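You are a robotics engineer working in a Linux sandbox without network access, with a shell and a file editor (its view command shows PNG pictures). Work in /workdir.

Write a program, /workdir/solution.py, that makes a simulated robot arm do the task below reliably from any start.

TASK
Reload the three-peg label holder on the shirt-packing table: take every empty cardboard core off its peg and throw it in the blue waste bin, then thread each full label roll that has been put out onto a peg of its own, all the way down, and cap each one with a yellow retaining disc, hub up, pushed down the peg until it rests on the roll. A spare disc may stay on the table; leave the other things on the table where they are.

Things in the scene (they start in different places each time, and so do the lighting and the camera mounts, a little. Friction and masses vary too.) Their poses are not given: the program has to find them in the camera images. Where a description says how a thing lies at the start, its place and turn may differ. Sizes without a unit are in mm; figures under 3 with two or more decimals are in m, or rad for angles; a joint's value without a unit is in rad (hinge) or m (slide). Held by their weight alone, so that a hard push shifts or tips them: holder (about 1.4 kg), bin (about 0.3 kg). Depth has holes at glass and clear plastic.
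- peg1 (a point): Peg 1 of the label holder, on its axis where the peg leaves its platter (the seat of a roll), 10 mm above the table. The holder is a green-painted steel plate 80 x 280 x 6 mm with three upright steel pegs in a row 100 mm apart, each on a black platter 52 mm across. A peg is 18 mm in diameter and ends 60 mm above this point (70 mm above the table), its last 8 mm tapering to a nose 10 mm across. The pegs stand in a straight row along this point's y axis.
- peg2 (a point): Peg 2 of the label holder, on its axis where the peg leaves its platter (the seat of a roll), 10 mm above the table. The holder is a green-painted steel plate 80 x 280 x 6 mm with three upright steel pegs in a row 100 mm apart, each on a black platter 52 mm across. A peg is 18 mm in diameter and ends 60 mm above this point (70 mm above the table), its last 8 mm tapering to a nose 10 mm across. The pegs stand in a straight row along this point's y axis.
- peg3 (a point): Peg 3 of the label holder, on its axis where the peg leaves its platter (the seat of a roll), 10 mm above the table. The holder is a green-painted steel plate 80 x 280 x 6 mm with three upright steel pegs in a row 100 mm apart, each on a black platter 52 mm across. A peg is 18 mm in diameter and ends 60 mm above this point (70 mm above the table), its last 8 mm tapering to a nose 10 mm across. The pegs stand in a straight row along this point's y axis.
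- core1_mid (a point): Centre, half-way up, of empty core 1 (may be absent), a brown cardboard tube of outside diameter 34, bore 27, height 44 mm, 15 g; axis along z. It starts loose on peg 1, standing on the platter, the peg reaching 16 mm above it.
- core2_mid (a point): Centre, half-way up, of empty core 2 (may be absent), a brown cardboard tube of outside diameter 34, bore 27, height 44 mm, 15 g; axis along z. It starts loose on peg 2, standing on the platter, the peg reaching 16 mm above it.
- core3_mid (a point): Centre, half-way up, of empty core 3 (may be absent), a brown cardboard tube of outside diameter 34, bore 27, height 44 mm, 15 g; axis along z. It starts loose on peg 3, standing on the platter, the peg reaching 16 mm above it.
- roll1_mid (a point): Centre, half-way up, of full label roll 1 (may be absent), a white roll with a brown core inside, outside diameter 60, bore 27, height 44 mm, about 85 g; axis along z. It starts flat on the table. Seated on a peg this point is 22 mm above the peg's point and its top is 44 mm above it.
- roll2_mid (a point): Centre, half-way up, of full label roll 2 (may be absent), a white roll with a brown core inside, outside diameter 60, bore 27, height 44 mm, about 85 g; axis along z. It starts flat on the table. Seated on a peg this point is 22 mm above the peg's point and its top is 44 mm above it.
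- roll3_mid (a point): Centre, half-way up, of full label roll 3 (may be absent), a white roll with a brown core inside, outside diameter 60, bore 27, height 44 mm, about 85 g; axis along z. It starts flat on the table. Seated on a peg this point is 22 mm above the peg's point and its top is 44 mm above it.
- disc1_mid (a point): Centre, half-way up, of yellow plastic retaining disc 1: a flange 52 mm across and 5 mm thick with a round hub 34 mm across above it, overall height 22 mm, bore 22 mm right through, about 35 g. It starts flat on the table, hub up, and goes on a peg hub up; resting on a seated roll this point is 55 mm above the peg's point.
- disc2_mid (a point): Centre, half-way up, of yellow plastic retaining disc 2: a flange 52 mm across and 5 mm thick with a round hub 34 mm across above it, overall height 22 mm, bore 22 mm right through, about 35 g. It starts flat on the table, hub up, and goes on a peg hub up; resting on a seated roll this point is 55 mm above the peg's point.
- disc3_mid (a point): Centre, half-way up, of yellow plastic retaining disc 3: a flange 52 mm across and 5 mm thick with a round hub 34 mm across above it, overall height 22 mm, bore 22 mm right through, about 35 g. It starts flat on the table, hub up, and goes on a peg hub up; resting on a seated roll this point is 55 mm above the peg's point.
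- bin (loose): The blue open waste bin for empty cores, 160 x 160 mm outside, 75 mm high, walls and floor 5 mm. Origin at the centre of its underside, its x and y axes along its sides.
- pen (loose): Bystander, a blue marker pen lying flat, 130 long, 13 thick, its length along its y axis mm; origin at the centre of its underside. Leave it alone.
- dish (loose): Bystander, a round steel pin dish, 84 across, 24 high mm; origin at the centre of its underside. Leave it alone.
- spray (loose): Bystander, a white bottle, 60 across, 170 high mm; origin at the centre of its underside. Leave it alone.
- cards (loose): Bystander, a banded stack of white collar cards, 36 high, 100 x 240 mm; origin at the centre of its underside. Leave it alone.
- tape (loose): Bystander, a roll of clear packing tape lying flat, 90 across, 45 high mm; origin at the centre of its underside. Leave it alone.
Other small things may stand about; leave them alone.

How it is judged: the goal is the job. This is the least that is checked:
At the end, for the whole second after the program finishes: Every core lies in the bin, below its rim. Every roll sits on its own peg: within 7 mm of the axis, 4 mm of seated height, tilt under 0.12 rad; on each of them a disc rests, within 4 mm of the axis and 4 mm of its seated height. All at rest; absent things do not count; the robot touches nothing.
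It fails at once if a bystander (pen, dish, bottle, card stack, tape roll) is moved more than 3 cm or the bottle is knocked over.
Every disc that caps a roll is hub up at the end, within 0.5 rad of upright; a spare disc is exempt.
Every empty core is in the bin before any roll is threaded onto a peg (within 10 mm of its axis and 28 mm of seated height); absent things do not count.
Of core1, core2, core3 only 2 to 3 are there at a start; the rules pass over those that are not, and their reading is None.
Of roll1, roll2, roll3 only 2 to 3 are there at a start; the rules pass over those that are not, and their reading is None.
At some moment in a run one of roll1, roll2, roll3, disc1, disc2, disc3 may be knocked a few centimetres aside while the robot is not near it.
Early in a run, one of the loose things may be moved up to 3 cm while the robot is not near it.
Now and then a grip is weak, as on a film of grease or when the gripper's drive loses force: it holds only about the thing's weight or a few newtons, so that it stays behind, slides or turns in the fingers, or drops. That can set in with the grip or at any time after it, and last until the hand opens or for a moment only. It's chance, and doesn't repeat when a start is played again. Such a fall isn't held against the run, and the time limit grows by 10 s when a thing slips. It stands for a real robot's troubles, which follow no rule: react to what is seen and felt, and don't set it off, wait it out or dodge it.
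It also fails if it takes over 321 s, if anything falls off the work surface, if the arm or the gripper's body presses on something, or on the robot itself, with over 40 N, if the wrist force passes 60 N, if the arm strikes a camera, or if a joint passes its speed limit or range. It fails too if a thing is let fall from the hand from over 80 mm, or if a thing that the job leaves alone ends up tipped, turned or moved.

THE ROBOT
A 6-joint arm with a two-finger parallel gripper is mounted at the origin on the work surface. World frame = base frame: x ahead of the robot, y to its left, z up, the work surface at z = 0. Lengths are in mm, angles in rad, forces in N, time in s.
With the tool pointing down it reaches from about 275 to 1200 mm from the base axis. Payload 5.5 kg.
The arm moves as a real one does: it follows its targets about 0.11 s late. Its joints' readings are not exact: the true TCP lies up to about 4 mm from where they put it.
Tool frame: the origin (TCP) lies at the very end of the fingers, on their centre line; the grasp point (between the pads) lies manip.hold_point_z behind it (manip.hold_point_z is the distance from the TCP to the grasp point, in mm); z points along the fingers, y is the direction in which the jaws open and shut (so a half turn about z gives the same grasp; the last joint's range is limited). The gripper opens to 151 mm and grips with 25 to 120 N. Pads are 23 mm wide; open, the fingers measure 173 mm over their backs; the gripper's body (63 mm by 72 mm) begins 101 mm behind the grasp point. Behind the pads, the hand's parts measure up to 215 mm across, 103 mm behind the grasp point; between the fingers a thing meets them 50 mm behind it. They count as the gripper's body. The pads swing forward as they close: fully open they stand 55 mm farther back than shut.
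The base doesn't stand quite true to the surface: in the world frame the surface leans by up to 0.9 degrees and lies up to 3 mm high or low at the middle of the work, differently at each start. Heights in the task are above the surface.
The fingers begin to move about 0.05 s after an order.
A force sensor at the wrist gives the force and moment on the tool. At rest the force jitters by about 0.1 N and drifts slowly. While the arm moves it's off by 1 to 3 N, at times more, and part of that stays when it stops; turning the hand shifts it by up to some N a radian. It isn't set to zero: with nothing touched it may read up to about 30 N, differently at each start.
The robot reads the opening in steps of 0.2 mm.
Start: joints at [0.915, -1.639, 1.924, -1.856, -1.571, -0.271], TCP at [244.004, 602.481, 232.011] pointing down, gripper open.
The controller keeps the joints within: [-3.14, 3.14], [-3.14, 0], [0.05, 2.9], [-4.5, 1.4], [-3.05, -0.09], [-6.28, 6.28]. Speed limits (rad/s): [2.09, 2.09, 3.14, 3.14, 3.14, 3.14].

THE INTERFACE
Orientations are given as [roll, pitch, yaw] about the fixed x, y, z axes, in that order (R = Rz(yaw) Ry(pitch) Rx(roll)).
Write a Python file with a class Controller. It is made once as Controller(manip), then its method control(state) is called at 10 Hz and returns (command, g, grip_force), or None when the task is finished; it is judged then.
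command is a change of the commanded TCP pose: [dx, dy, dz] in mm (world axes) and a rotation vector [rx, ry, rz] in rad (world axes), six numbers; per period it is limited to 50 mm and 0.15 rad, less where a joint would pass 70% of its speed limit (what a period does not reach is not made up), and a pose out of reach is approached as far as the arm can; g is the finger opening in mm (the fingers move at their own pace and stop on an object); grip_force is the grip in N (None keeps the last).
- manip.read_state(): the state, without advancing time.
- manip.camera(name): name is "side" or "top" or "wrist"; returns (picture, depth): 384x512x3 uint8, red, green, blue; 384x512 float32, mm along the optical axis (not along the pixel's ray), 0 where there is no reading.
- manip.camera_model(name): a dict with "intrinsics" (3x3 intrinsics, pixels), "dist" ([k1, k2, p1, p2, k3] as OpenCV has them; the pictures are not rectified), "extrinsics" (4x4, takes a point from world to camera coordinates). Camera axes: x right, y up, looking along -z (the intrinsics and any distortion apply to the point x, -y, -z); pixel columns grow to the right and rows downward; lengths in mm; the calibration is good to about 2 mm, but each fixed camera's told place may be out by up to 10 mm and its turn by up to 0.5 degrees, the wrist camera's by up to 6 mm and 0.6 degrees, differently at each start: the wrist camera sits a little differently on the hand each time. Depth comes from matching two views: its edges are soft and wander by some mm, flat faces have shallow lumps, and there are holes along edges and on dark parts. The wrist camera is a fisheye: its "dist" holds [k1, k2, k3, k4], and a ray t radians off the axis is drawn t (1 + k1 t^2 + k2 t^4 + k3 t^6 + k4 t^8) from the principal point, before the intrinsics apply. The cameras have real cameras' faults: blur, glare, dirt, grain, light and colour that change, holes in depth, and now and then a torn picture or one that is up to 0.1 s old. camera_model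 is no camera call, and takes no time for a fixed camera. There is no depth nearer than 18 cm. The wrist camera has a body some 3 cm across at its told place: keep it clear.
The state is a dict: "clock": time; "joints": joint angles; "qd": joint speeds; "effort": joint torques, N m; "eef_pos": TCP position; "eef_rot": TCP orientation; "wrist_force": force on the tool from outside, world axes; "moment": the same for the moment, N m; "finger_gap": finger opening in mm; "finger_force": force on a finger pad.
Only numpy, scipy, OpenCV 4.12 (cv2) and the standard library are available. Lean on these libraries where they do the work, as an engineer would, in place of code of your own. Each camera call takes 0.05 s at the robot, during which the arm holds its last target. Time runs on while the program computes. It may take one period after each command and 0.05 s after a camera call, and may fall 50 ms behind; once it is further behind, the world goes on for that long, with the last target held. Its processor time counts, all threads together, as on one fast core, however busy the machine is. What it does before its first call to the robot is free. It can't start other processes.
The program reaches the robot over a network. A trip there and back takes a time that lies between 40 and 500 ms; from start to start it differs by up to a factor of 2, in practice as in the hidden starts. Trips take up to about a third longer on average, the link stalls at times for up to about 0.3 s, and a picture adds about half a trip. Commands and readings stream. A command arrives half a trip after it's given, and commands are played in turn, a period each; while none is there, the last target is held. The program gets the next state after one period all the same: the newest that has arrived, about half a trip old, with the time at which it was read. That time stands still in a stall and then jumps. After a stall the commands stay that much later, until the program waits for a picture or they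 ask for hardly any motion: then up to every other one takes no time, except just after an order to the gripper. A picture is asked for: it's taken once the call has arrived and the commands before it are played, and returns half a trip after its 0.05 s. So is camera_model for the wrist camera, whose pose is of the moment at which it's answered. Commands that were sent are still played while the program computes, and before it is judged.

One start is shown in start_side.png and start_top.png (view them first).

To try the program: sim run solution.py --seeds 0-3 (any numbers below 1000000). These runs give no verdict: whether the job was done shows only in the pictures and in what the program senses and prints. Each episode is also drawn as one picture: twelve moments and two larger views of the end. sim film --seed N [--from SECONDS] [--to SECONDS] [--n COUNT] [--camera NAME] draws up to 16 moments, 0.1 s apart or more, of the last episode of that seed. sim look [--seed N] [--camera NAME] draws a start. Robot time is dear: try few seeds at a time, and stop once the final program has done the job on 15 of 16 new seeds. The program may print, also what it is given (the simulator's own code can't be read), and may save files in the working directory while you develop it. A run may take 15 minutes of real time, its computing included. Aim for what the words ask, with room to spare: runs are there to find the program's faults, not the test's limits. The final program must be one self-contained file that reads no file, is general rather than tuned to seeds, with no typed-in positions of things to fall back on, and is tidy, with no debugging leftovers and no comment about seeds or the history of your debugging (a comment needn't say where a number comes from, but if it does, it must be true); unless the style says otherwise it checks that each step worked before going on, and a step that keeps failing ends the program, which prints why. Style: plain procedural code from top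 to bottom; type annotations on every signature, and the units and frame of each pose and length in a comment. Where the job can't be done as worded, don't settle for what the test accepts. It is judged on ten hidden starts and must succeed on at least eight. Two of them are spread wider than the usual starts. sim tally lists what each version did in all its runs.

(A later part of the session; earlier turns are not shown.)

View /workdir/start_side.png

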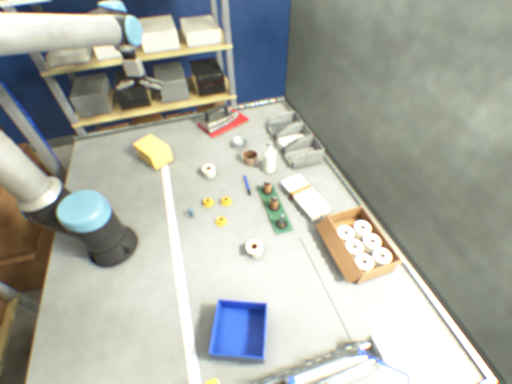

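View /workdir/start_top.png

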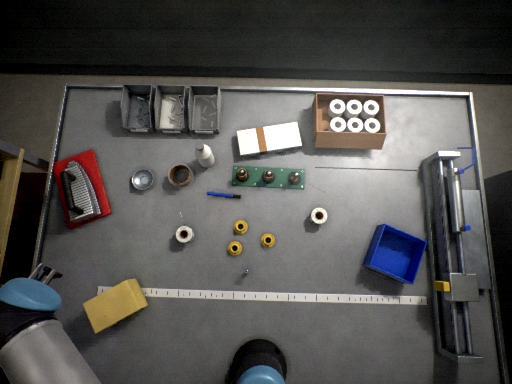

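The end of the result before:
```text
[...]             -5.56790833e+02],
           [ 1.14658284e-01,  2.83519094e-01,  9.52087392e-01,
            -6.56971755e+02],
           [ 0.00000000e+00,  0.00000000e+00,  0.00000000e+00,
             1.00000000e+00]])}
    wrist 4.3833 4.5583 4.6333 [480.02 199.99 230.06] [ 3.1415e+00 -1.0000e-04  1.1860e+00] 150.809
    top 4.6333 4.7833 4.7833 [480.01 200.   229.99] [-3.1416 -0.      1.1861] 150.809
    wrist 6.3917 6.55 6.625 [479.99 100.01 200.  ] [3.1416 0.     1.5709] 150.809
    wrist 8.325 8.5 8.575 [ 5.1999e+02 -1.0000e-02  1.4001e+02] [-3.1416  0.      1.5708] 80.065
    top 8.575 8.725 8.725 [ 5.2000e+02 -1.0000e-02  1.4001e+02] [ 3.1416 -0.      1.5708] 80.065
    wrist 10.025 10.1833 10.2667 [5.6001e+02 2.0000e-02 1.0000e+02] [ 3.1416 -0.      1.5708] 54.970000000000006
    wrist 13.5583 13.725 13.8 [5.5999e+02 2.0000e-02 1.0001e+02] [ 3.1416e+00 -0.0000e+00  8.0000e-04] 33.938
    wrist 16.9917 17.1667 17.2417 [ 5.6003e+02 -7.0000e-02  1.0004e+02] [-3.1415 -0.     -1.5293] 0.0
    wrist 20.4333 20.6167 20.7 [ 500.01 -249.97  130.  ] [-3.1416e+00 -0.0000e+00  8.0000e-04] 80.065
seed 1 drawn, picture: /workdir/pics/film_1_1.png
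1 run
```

```bash
cd /workdir; cat > dev/v1.py <<'E'
import pickle,glob,cv2,numpy as np
from scipy.spatial.transform import Rotation as Rot
np.set_printoptions(precision=3,suppress=True)
shots,log=pickle.load(open(glob.glob('data/p1_*')[0],'rb'))
ims=[];ds=[]
for n,im,d,cm,st in shots:
    if n=='wrist':
        T=np.eye(4);T[:3,:3]=Rot.from_euler('xyz',st['eef_rot']).as_matrix();T[:3,3]=st['eef_pos']
        print(np.linalg.inv(T)@np.linalg.inv(cm['extrinsics']))
        ims.append(im[:,:,::-1]); ds.append(cv2.applyColorMap(np.clip(d/600*255,0,255).astype('u1'),cv2.COLORMAP_TURBO))
    else: print(n,np.linalg.inv(cm['extrinsics'])[:3,3])
cv2.imwrite('m.png',np.vstack([np.hstack(ims[:4]),np.hstack(ds[:4]),np.hstack(ims[4:8]),np.hstack(ds[4:8])]))
for st,c,g in log[:70]: print(round(st['clock'],3),st['eef_pos'],c[:3],st['wrist_force'],g,st['finger_gap'])
E
python3 dev/v1.py
```

View /workdir/m.png

```text
top [ 359.485   25.641 1189.048]
top [ 359.485   25.641 1189.048]
side [ 428.396 -702.639  917.584]
[[  -0.       0.952    0.306   80.996]
 [   1.       0.      -0.       5.969]
 [  -0.       0.306   -0.952 -223.183]
 [   0.       0.       0.       1.   ]]
[[   0.       0.952    0.306   81.023]
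 [   1.      -0.      -0.       5.959]
 [  -0.       0.306   -0.952 -223.152]
 [   0.       0.       0.       1.   ]]
top [ 359.485   25.641 1189.048]
[[  -0.       0.952    0.306   81.   ]
 [   1.       0.      -0.       5.986]
 [  -0.       0.306   -0.952 -223.216]
 [   0.       0.       0.       1.   ]]
[[   0.       0.952    0.306   81.015]
 [   1.       0.      -0.       5.973]
 [  -0.       0.306   -0.952 -223.206]
 [   0.       0.       0.       1.   ]]
top [ 359.485   25.641 1189.048]
[[  -0.       0.952    0.306   80.992]
 [   1.       0.      -0.       5.966]
 [  -0.       0.306   -0.952 -223.207]
 [   0.       0.       0.       1.   ]]
[[   0.       0.952    0.306   81.029]
 [   1.       0.      -0.       5.997]
 [  -0.       0.306   -0.952 -223.205]
 [   0.       0.       0.       1.   ]]
[[   0.       0.952    0.306   80.964]
 [   1.      -0.      -0.       5.966]
 [  -0.       0.306   -0.952 -223.169]
 [   0.       0.       0.       1.   ]]
[[   0.       0.952    0.306   81.009]
 [   1.       0.      -0.       6.002]
 [  -0.       0.306   -0.952 -223.212]
 [   0.       0.       0.       1.   ]]
0.0 [244.002 602.488 232.001] [ 0.822 -1.403 -0.007] [ 0.607 -4.221 -1.869] 151 150.809
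0.783 [244.005 602.491 232.028] [ 2.39  -4.076 -0.02 ] [ 0.586 -4.174 -1.829] 151 150.809
0.883 [244.257 602.017 231.993] [ 3.842 -6.552 -0.033] [ 0.386 -3.872 -1.997] 151 150.809
0.983 [245.518 599.956 232.01 ] [ 5.177 -8.829 -0.044] [ 0.471 -3.715 -1.776] 151 150.809
1.083 [248.147 595.452 231.969] [  6.396 -10.908  -0.054] [ 0.087 -3.584 -1.596] 151 150.809
1.183 [252.188 588.538 231.936] [  7.499 -12.79   -0.064] [-0.148 -3.645 -2.058] 151 150.809
1.283 [257.238 580.001 231.904] [  8.486 -14.473  -0.072] [ 0.594 -3.25  -1.648] 151 150.809
1.383 [263.63  569.15  231.868] [  9.357 -15.958  -0.079] [ 1.124 -3.254 -1.475] 151 150.809
1.467 [269.861 558.584 231.802] [ 10.112 -17.245  -0.086] [ 0.832 -3.022 -2.458] 151 150.809
1.583 [279.736 541.733 231.709] [ 10.751 -18.335  -0.091] [ 0.176 -3.06  -2.58 ] 151 150.809
1.683 [289.145 525.714 231.633] [ 11.273 -19.226  -0.096] [ 0.168 -3.736 -1.843] 151 150.809
1.783 [299.366 508.421 231.595] [ 11.679 -19.919  -0.099] [-0.141 -3.37  -1.437] 151 150.809
1.883 [310.145 490.068 231.485] [ 11.97  -20.414  -0.102] [ 0.035 -3.132 -0.749] 151 150.809
1.975 [320.511 472.484 231.471] [ 12.144 -20.711  -0.103] [ 0.523 -3.519 -1.613] 151 150.809
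2.083 [333.179 450.93  231.318] [ 12.202 -20.81   -0.103] [ 1.478 -2.948 -1.912] 151 150.809
2.183 [345.118 430.528 231.189] [ 12.144 -20.711  -0.103] [ 1.359 -3.123 -2.234] 151 150.809
2.283 [357.258 409.884 231.089] [ 11.97  -20.414  -0.102] [ 1.608 -3.569 -1.062] 151 150.809
2.375 [368.445 390.86  231.033] [ 11.679 -19.919  -0.099] [ 0.732 -3.483 -1.177] 151 150.809
2.483 [381.559 368.486 230.906] [ 11.273 -19.226  -0.096] [ 1.247 -3.77  -2.338] 151 150.809
2.583 [393.43  348.183 230.742] [ 10.751 -18.335  -0.091] [ 0.958 -3.158 -1.953] 151 150.809
2.675 [404.109 329.993 230.698] [ 10.112 -17.245  -0.086] [ 1.218 -4.151 -1.002] 151 150.809
2.783 [416.213 309.248 230.576] [  9.357 -15.958  -0.079] [ 0.728 -3.676 -0.471] 151 150.809
2.875 [426.035 292.545 230.517] [  8.486 -14.473  -0.072] [ 0.532 -3.411 -2.093] 151 150.809
2.983 [436.859 273.958 230.411] [  7.499 -12.79   -0.064] [ 0.118 -4.16  -2.158] 151 150.809
3.083 [446.092 258.137 230.274] [  6.396 -10.908  -0.054] [ 0.577 -4.37  -2.585] 151 150.809
3.183 [454.441 243.863 230.23 ] [ 5.177 -8.829 -0.044] [ 0.68  -4.208 -2.012] 151 150.809
3.275 [461.203 232.252 230.168] [ 3.842 -6.552 -0.033] [ 1.298 -4.    -2.36 ] 151 150.809
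3.383 [468.063 220.547 230.13 ] [ 2.39  -4.076 -0.02 ] [ 0.71  -5.018 -2.146] 151 150.809
3.483 [473.063 211.937 230.078] [ 0.822 -1.403 -0.007] [ 1.22  -4.11  -2.173] 151 150.809
3.583 [476.755 205.623 230.05 ] [0. 0. 0.] [ 0.522 -4.432 -2.591] 151 150.809
3.683 [478.942 201.828 230.005] [0. 0. 0.] [ 0.759 -4.334 -2.335] 151 150.809
3.783 [479.799 200.318 229.996] [0. 0. 0.] [ 0.73  -3.911 -2.118] 151 150.809
3.883 [480.006 200.    230.005] [0. 0. 0.] [ 0.781 -3.82  -2.076] 151 150.809
3.983 [480.026 199.989 230.009] [0. 0. 0.] [ 0.584 -3.58  -1.926] 151 150.809
4.075 [479.992 199.983 229.998] [0. 0. 0.] [ 0.596 -3.788 -2.225] 151 150.809
4.183 [480.024 199.978 230.049] [0. 0. 0.] [ 0.6   -3.815 -2.037] 151 150.809
4.283 [480.    200.015 230.024] [0. 0. 0.] [ 0.461 -3.696 -2.277] 151 150.809
4.383 [480.03  199.992 230.02 ] [ 0.    -4.297 -1.289] [ 0.686 -3.719 -2.115] 151 150.809
4.892 [480.011 199.986 230.022] [  0.    -11.328  -3.398] [ 0.521 -3.341 -2.056] 151 150.809
4.983 [480.061 198.557 229.642] [  0.    -16.016  -4.805] [ 0.192 -4.179 -1.274] 151 150.809
5.083 [480.112 193.167 228.059] [  0.    -18.359  -5.508] [ 0.238 -2.408 -1.473] 151 150.809
5.192 [480.155 180.729 224.322] [  0.    -18.359  -5.508] [ 0.996 -3.503 -0.701] 151 150.809
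5.283 [480.136 166.153 219.87 ] [  0.    -16.016  -4.805] [ 0.337 -4.018 -2.396] 151 150.809
5.392 [480.181 146.785 214.078] [  0.    -11.328  -3.398] [ 0.196 -3.94  -2.847] 151 150.809
5.492 [480.208 129.237 208.877] [ 0.    -4.297 -1.289] [ 1.48  -3.72  -2.047] 151 150.809
5.592 [480.083 114.442 204.313] [0. 0. 0.] [ 1.443 -3.3   -2.409] 151 150.809
5.692 [479.987 104.759 201.384] [0. 0. 0.] [ 1.006 -4.408 -2.477] 151 150.809
5.783 [479.902 100.986 200.205] [0. 0. 0.] [ 1.423 -4.009 -2.303] 151 150.809
5.892 [479.998 100.095 200.024] [0. 0. 0.] [ 0.999 -3.419 -2.089] 151 150.809
5.983 [479.999  99.983 200.015] [0. 0. 0.] [ 0.928 -3.421 -1.785] 151 150.809
6.092 [479.995 100.008 200.   ] [0. 0. 0.] [ 1.043 -3.253 -1.975] 151 150.809
6.183 [479.973  99.999 199.973] [0. 0. 0.] [ 1.08  -3.388 -1.796] 151 150.809
6.292 [480.03  100.004 200.042] [0. 0. 0.] [ 1.084 -3.184 -1.867] 151 150.809
6.392 [479.993 100.006 200.012] [ 1.372 -3.429 -2.058] [ 0.998 -3.365 -1.728] 80 150.809
6.717 [480.006 100.002 200.021] [ 3.676 -9.191 -5.514] [ 1.067 -3.41  -1.952] 80 150.809
6.825 [480.511  98.859 199.394] [  5.322 -13.306  -7.984] [ 0.876 -2.796 -1.718] 80 143.639
6.925 [482.549  94.026 196.512] [  6.31  -15.775  -9.465] [ 0.359 -2.352 -1.437] 80 130.733
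7.017 [486.104  85.355 191.354] [  6.639 -16.598  -9.959] [ 0.907 -2.998 -1.555] 80 115.915
7.125 [491.892  70.965 182.663] [  6.31  -15.775  -9.465] [ 0.614 -2.028 -0.749] 80 94.88300000000001
7.225 [498.124  55.335 173.265] [  5.322 -13.306  -7.984] [ 0.909 -3.844 -2.762] 80 80.065
7.325 [504.56   39.196 163.514] [ 3.676 -9.191 -5.514] [ 0.744 -4.179 -1.644] 80 80.065
7.417 [510.036  25.315 155.157] [ 1.372 -3.429 -2.058] [ 1.179 -3.905 -2.196] 80 80.065
7.525 [515.308  11.79  146.987] [0. 0. 0.] [ 0.795 -4.201 -2.429] 80 80.065
7.617 [518.209   4.276 142.474] [0. 0. 0.] [ 0.994 -4.136 -2.832] 80 80.065
7.725 [519.601   0.683 140.281] [0. 0. 0.] [ 1.631 -3.94  -1.958] 80 80.065
7.825 [519.931   0.064 140.012] [0. 0. 0.] [ 1.35  -3.168 -1.43 ] 80 80.065
7.925 [519.964  -0.008 139.986] [0. 0. 0.] [ 1.199 -3.475 -1.694] 80 80.065
8.025 [519.995  -0.016 140.005] [0. 0. 0.] [ 1.152 -3.291 -1.732] 80 80.065
8.125 [520.03   -0.002 140.044] [0. 0. 0.] [ 1.556 -3.444 -1.595] 80 80.065
8.225 [519.99   -0.006 139.995] [0. 0. 0.] [ 1.119 -3.631 -1.388] 80 80.065
```

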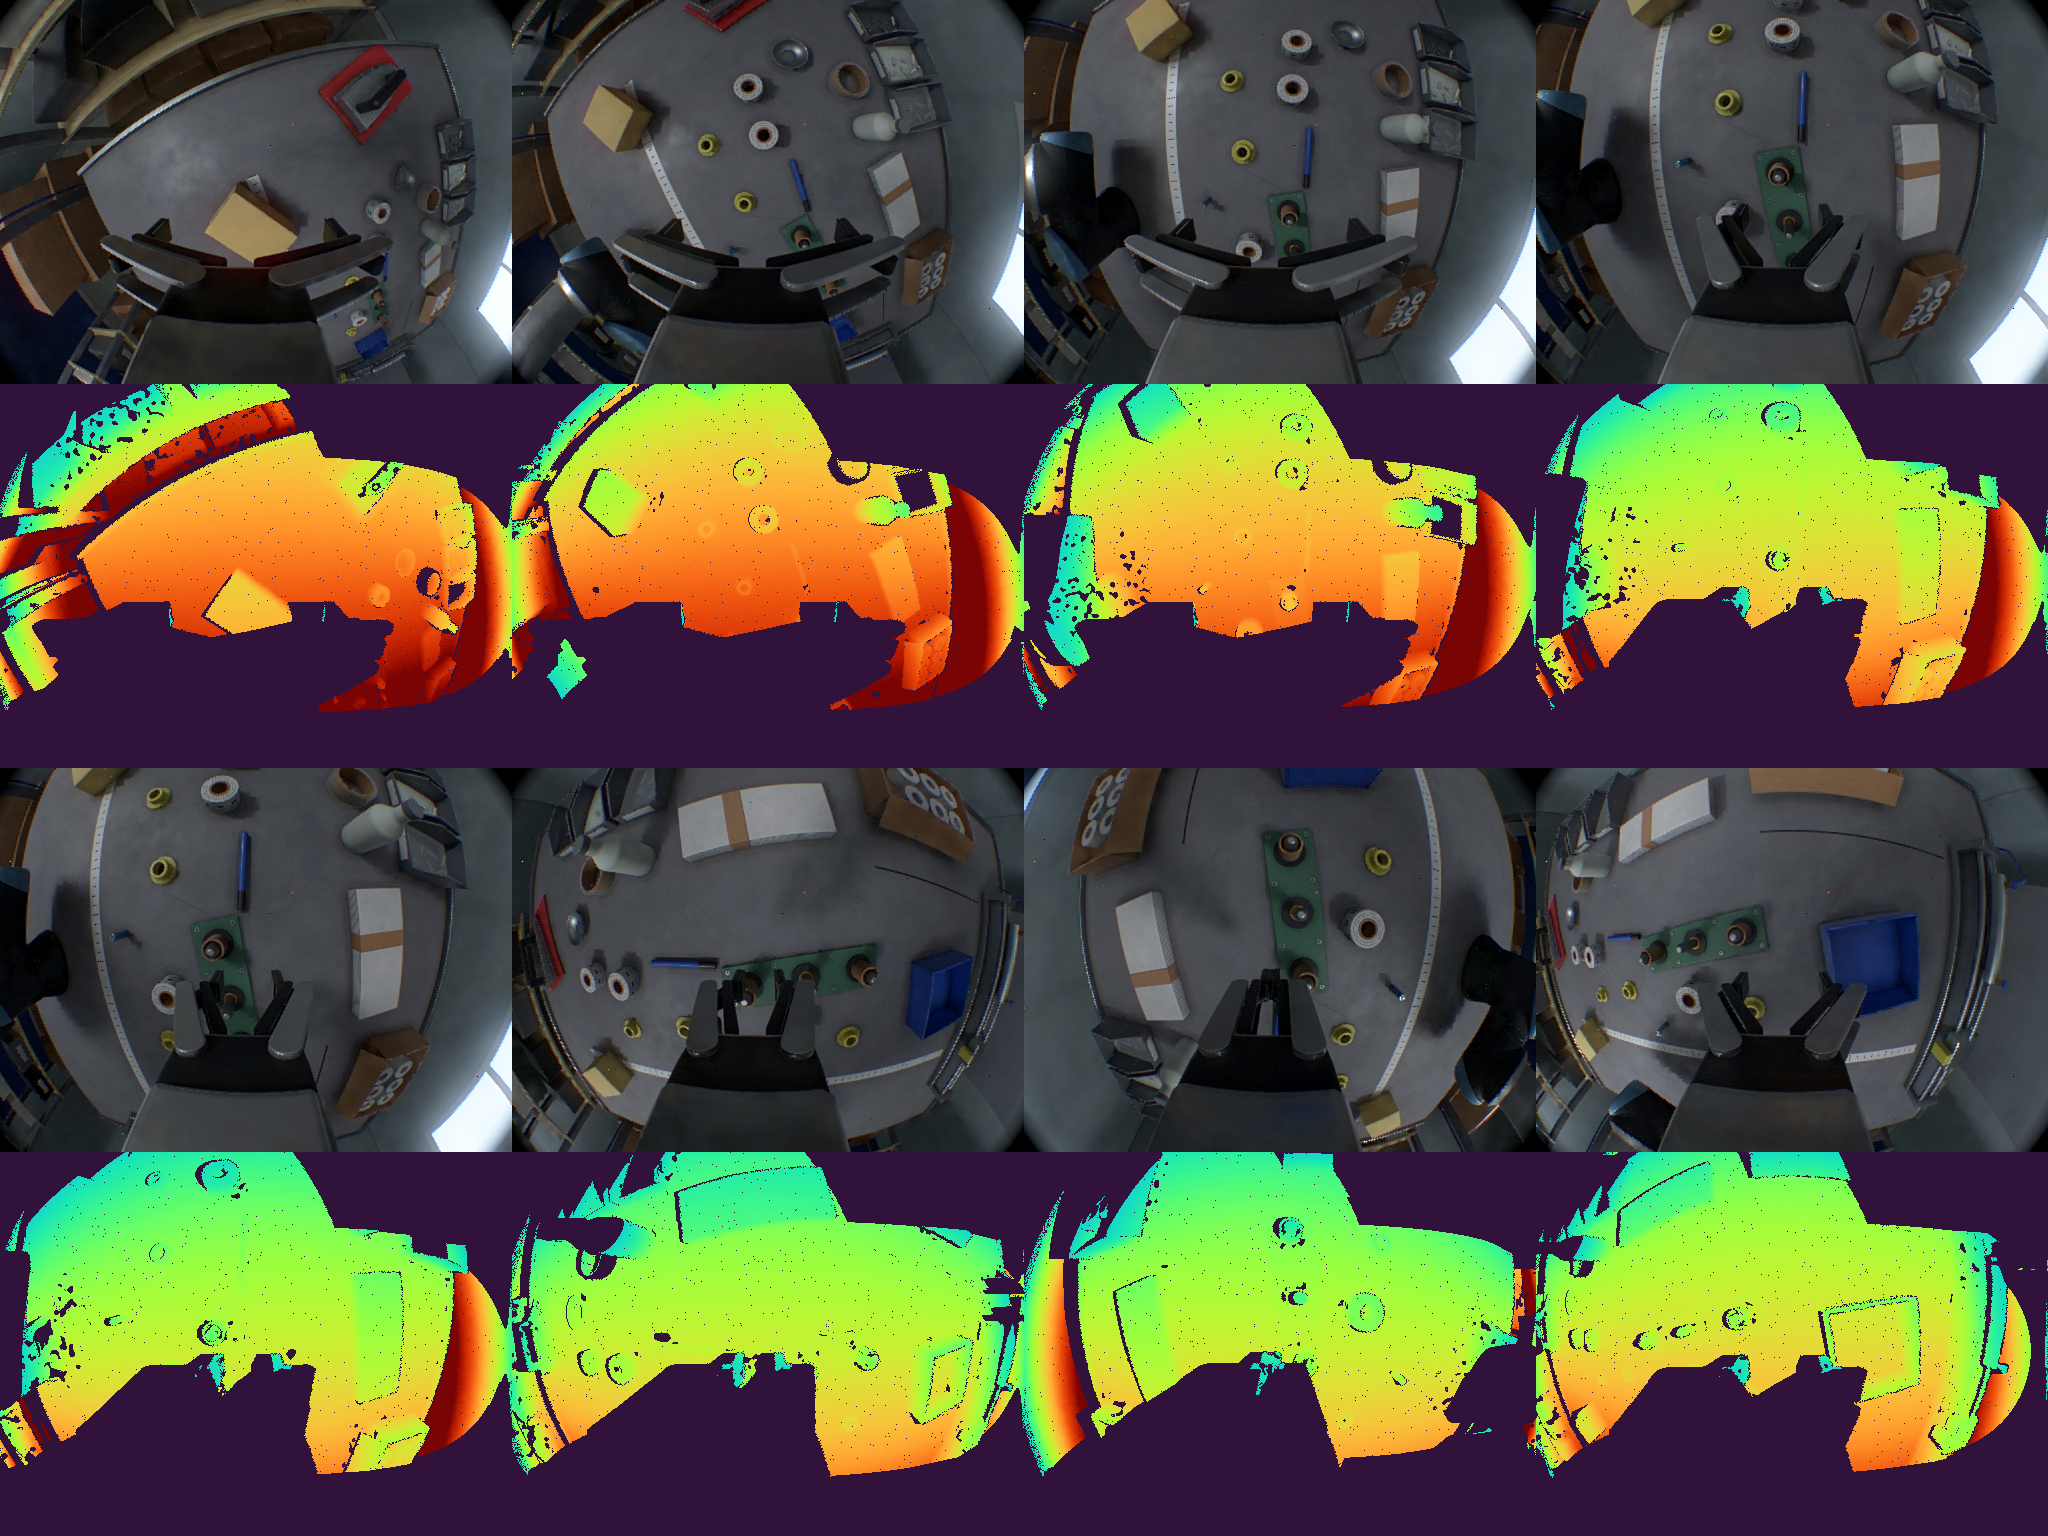

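```bash
cd /workdir; cat > dev/v2.py <<'E'
import pickle,glob,cv2,numpy as np
from scipy.spatial.transform import Rotation as Rot
np.set_printoptions(precision=3,suppress=True)
shots,log=pickle.load(open(glob.glob('data/p1_*')[0],'rb'))
def cloud(n,d,cm):
    u,v=np.meshgrid(np.arange(512.),np.arange(384.)); px=np.stack([u,v],-1).reshape(-1,1,2)
    xy=(cv2.fisheye.undistortPoints if n=='wrist' else cv2.undistortPoints)(px,cm['intrinsics'],cm['dist']).reshape(384,512,2)
    P=np.stack([xy[...,0]*d,-xy[...,1]*d,-d],-1); T=np.linalg.inv(cm['extrinsics'])
    return P@T[:3,:3].T+T[:3,3]
out=[]
for k,(x0,y0,w) in [(0,(130,130,320)),(6,(130,10,240)),(7,(130,10,240)),(11,(170,40,240))]:
    n,im,d,cm,st=shots[k]
    P=cloud(n,d,cm); z=np.where(d>0,P[...,2],np.nan)
    m=(abs(z)<15)&(P[...,0]>300)&(P[...,0]<800)&(abs(P[...,1])<400)
    A=np.c_[P[m][:,:2]-[550,0],np.ones(m.sum())]; b=z[m]
    for i in range(4):
        c=np.linalg.lstsq(A,b,rcond=None)[0]; r=b-A@c; kk=abs(r)<2.5*r.std(); A=A[kk];b=b[kk]
    print(n,c,r.std())
    z=z-((P[...,:2]-[550,0])@c[:2]+c[2])
    zi=cv2.applyColorMap(np.clip((np.nan_to_num(z)+10)/90*255,0,255).astype('u1'),cv2.COLORMAP_TURBO); zi[d==0]=0
    f=lambda a,i:cv2.resize(a[y0:y0+w*3//4,x0:x0+w],(960,720),interpolation=i)
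    out.append(np.hstack([f(np.clip(im[:,:,::-1]*(1.7 if n=='wrist' else 1),0,255).astype('u1'),cv2.INTER_CUBIC),f(zi,cv2.INTER_NEAREST)]))
cv2.imwrite('m.png',np.vstack(out[:2]));cv2.imwrite('m2.png',np.vstack(out[2:]))
print([s[0] for s in shots])
E
python3 dev/v2.py
```

View /workdir/m.png

View /workdir/m2.png

```text
top [-0.012  0.005 -5.856] 4.716366766525632
wrist [-0.018 -0.006  0.484] 1.1856170412243447
wrist [-0.018 -0.005  0.235] 1.022551762257428
wrist [-0.013 -0.     0.663] 1.0216926433267572
['top', 'top', 'side', 'wrist', 'wrist', 'top', 'wrist', 'wrist', 'top', 'wrist', 'wrist', 'wrist', 'wrist']
```

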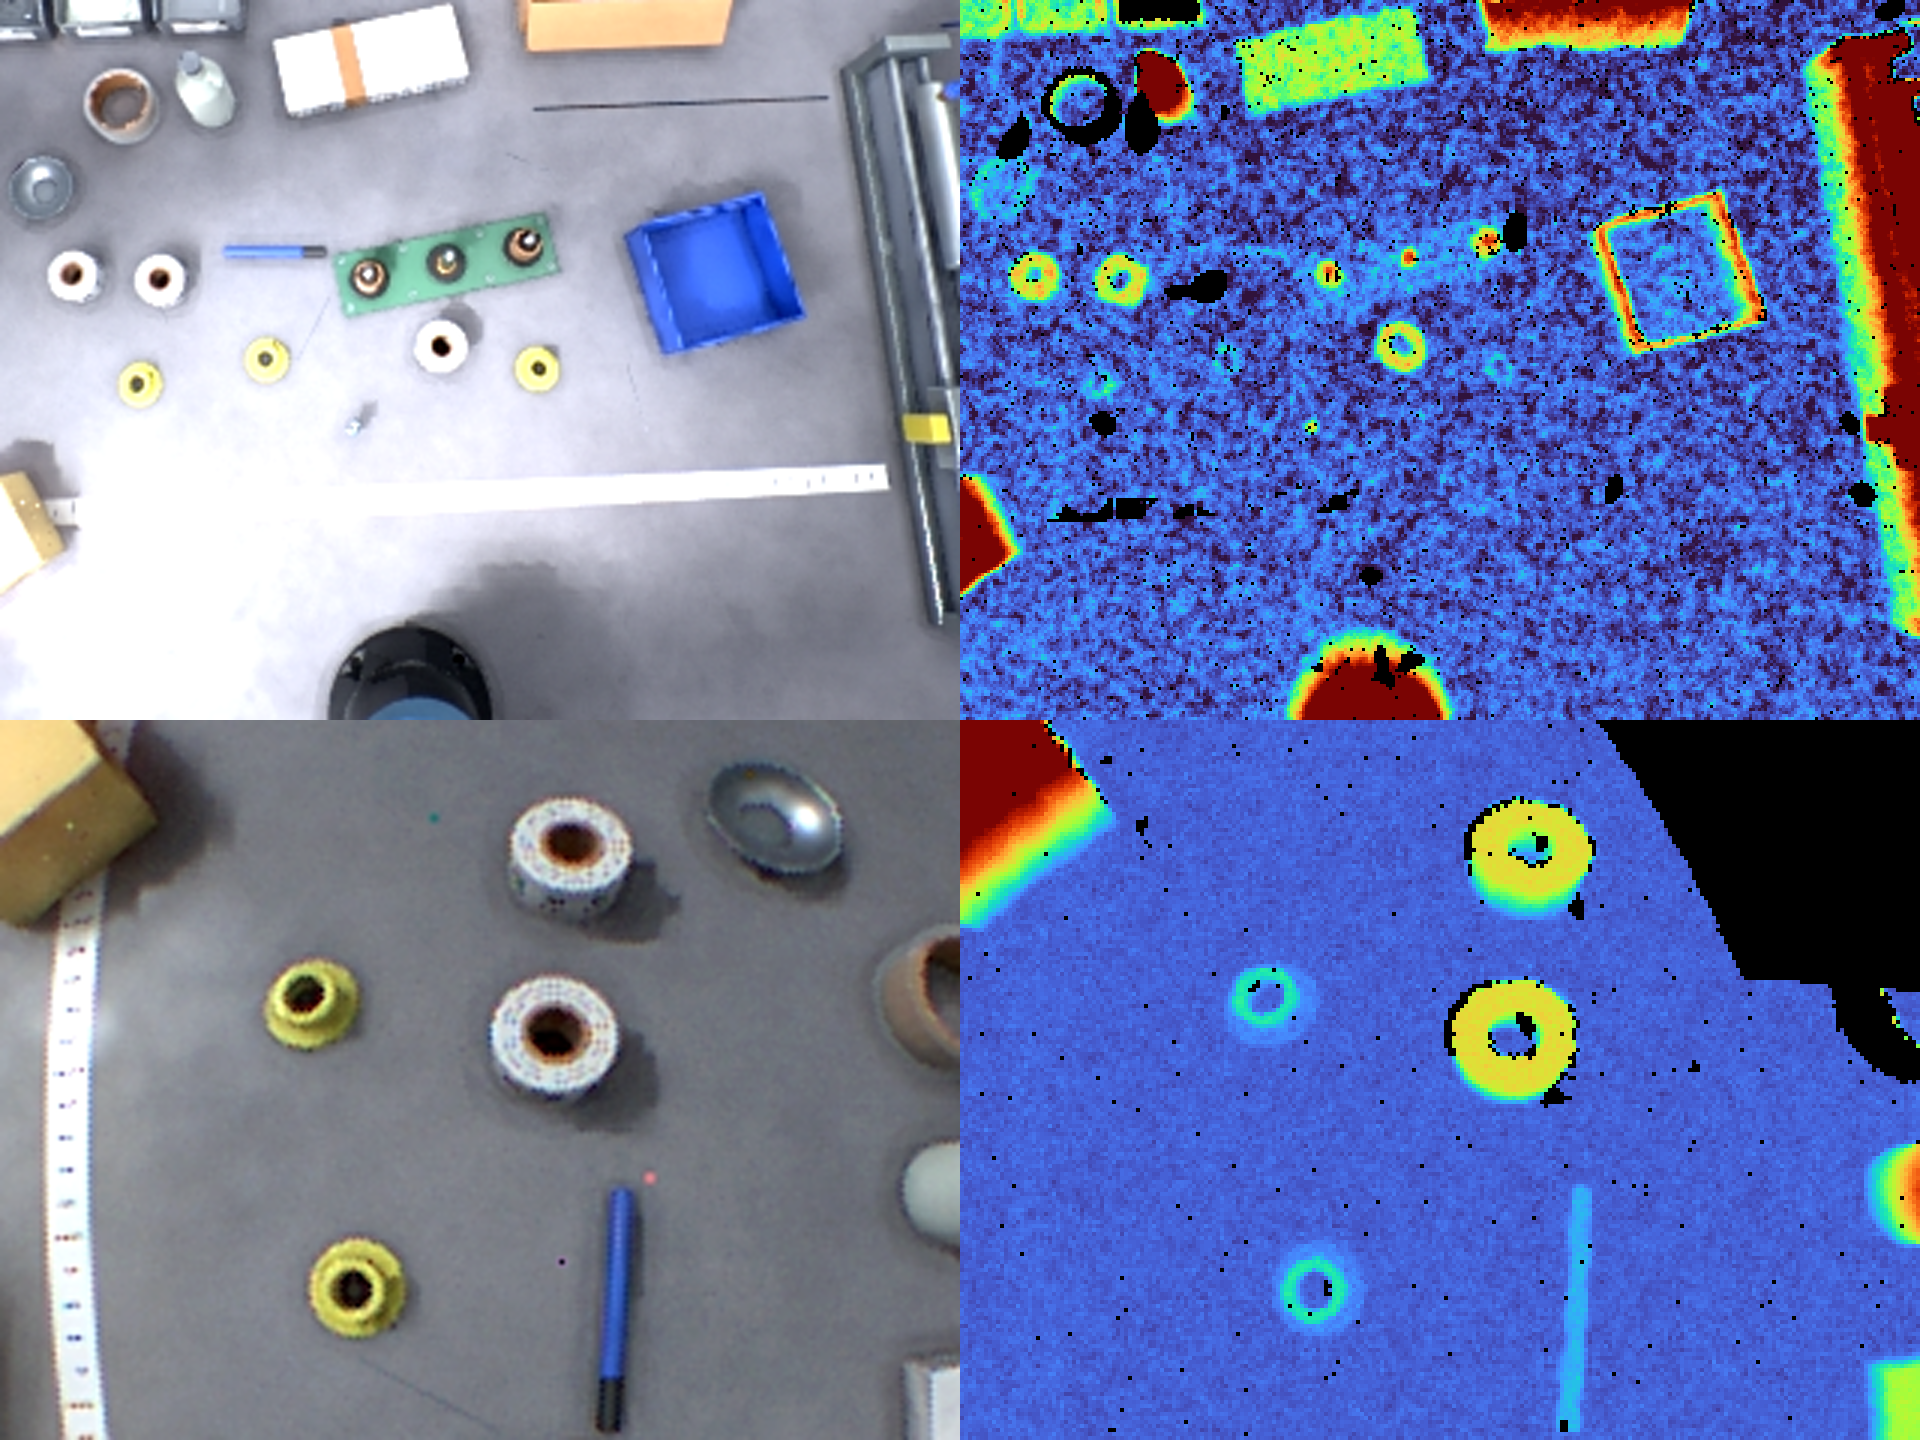

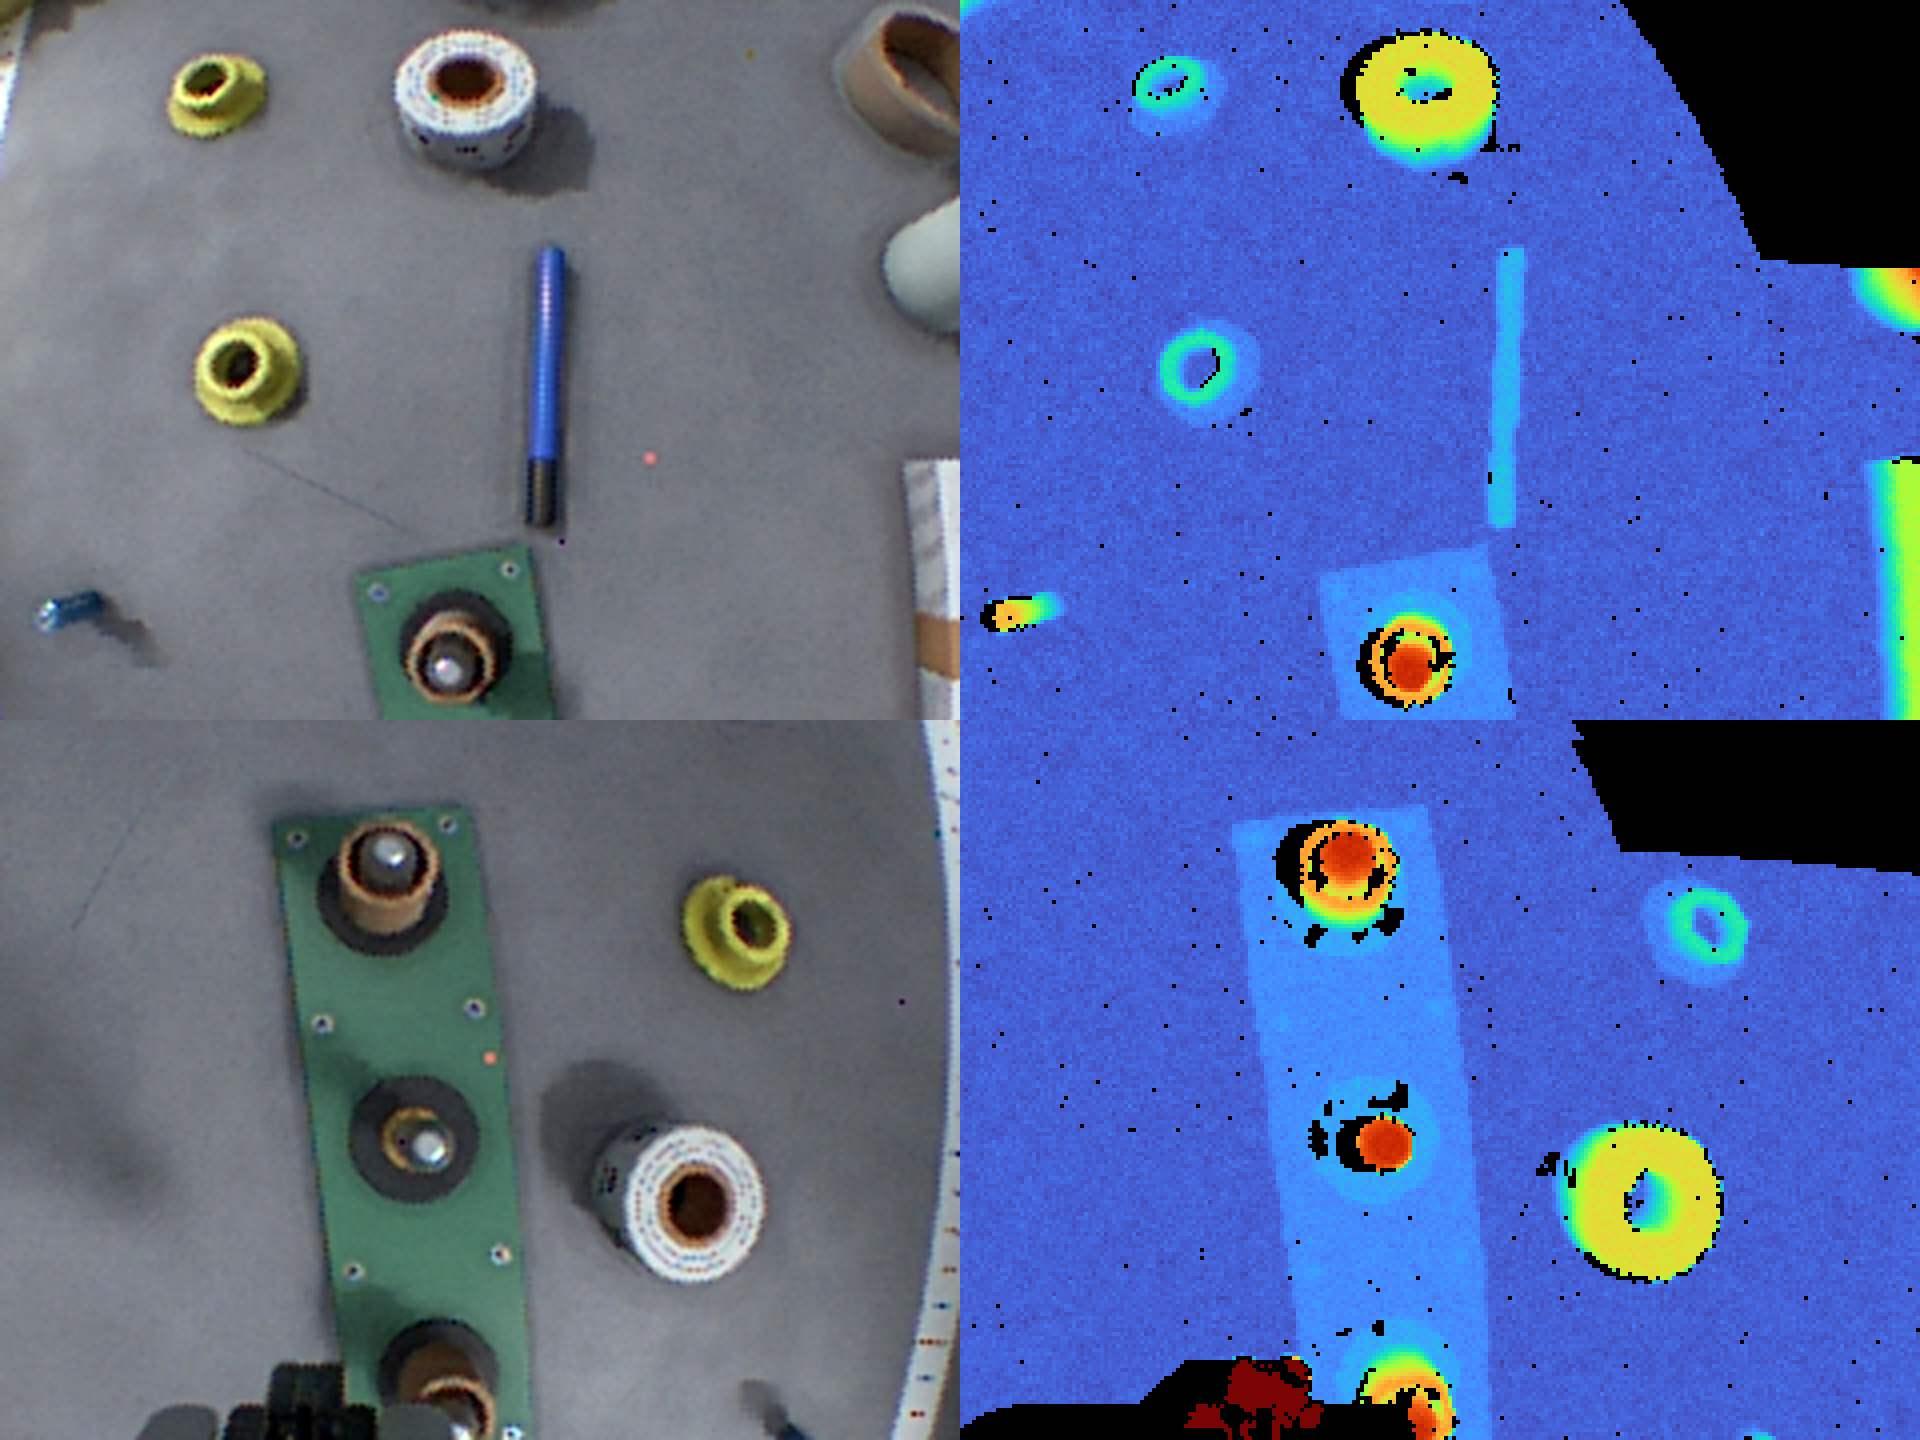

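```bash
cd /workdir; cat > dev/probe2.py <<'E'
import numpy as np, pickle, time, cv2
from scipy.spatial.transform import Rotation as Rot
def cloud(n,d,cm):
    u,v=np.meshgrid(np.arange(512.),np.arange(384.)); px=np.stack([u,v],-1).reshape(-1,1,2)
    xy=(cv2.fisheye.undistortPoints if n=='wrist' else cv2.undistortPoints)(px,cm['intrinsics'],cm['dist']).reshape(384,512,2)
    P=np.stack([xy[...,0]*d,-xy[...,1]*d,-d],-1); T=np.linalg.inv(cm['extrinsics'])
    return P@T[:3,:3].T+T[:3,3]
class Controller:
    def __init__(s, manip):
        s.m=manip; s.gen=s.run(); s.log=[]; s.shots=[]; s.g=70
    def control(s, st):
        s.st=st
        try: c=next(s.gen)
        except StopIteration:
            pickle.dump((s.shots,s.log),open(f'/workdir/data/p2_{time.time_ns()}.pkl','wb')); return None
        s.log.append((st,c,s.g))
        return c,s.g,40
    def shot(s,n):
        t0=s.m.read_state()['clock']
        im,d=s.m.camera(n); t1=s.m.read_state()['clock']; cm=s.m.camera_model(n); st=s.m.read_state()
        s.shots.append((n,im,d,cm,st)); s.dt=(t1-t0,st['clock']-t1)
        return im,d,cm
    def move(s,p,yaw,v=35):
        R=Rot.from_euler('xyz',[np.pi,0,yaw])
        dp=np.array(p)-s.p; dr=(R*s.R.inv()).as_rotvec()
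        n=int(max(np.linalg.norm(dp)/v,np.linalg.norm(dr)/0.14)*1.5)+2
        u=np.linspace(0,1,n+1); u=3*u*u-2*u**3
        for k in np.diff(u): yield np.r_[dp*k,dr*k]
        s.p=np.array(p,float); s.R=R
        for i in range(4): yield np.zeros(6)
    def run(s):
        s.p=np.array(s.st['eef_pos']); s.R=Rot.from_euler('xyz',s.st['eef_rot'])
        s.shot('top'); im,d,cm=s.shot('top')
        P=cloud('top',d,cm); f=cv2.GaussianBlur(im.astype('f4'),(0,0),1)
        g=(f[...,1]-(f[...,0]+f[...,2])/2)/(f.mean(2)+20)
        m=((g>0.13)&(f[...,1]>f[...,0]*1.15)&(f[...,1]>f[...,2]*1.05)&(abs(P[...,2])<30)&(d>0)).astype('u1')
        n,l,stt,_=cv2.connectedComponentsWithStats(m); k=1+stt[1:,4].argmax(); c=P[l==k].mean(0); print(c)
        for y in [1.57,0,-1.57]:
            yield from s.move([c[0],c[1],205],y); s.shot('wrist')
        s.shot('wrist')
        yield from s.move([c[0]-60,c[1],120],-1.57); s.shot('wrist'); print(s.dt)
E
sim run dev/probe2.py --seeds 2-7; ls data
```

```text
seed 2: ran (12.73 s)
  peaks (forces smoothed over 0.04 s; joint_speed as a share of its limit): {'wrist_N': 1.96, 'joint_speed': 0.41}
  printed:
    [ 602.17147857 -140.62606014   12.27532382]
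    (0.20000000000000107, 0.09999999999999964)
seed 3: ran (12.07 s)
  peaks (forces smoothed over 0.04 s; joint_speed as a share of its limit): {'wrist_N': 1.96, 'joint_speed': 0.41}
  printed:
    [682.53086326  19.29865142   9.74278893]
    (0.1833000000000009, 0.08329999999999949)
seed 4: ran (12.52 s)
  peaks (forces smoothed over 0.04 s; joint_speed as a share of its limit): {'wrist_N': 1.97, 'joint_speed': 0.41}
  printed:
    [598.01018987 -55.35601551   1.34139517]
    (0.21669999999999945, 0.10000000000000142)
seed 5: stopped at 0.33 s: the program stopped with an error, or used up its computing time (0.33 s)
  peaks (forces smoothed over 0.04 s; joint_speed as a share of its limit): {'wrist_N': 0.03, 'joint_speed': 0.0}
  printed:
    Traceback (most recent call last):
      File "/workdir/dev/probe2.py", line 13, in control
        try: c=next(s.gen)
               ~~~~^^^^^^^
      File "/workdir/dev/probe2.py", line 37, in run
        n,l,stt,_=cv2.connectedComponentsWithStats(m); k=1+stt[1:,4].argmax(); c=P[l==k].mean(0); print(c)
                                                           ~~~~~~~~~~~~~~~~^^
    ValueError: attempt to get argmax of an empty sequence
seed 6: ran (11.82 s)
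  peaks (forces smoothed over 0.04 s; joint_speed as a share of its limit): {'wrist_N': 3.05, 'joint_speed': 0.41}
  printed:
    [512.58861696 -19.78422062  12.15952542]
    (0.18340000000000067, 0.09159999999999968)
seed 7: ran (12.17 s)
  peaks (forces smoothed over 0.04 s; joint_speed as a share of its limit): {'wrist_N': 3.36, 'joint_speed': 0.41}
  printed:
    [521.24963025 -48.96479006   3.64211204]
    (0.20839999999999925, 0.09159999999999968)
seed 2 drawn, picture: /workdir/pics/film_7_2.png
seed 3 drawn, picture: /workdir/pics/film_7_3.png
seed 4 drawn, picture: /workdir/pics/film_7_4.png
seed 6 drawn, picture: /workdir/pics/film_7_6.png
seed 7 drawn, picture: /workdir/pics/film_7_7.png
6 run
p1_1799215784.pkl
p2_1799215985349676448.pkl
p2_1799215985846036754.pkl
p2_1799215986350976067.pkl
p2_1799215992943571045.pkl
p2_1799216039297841537.pkl
```

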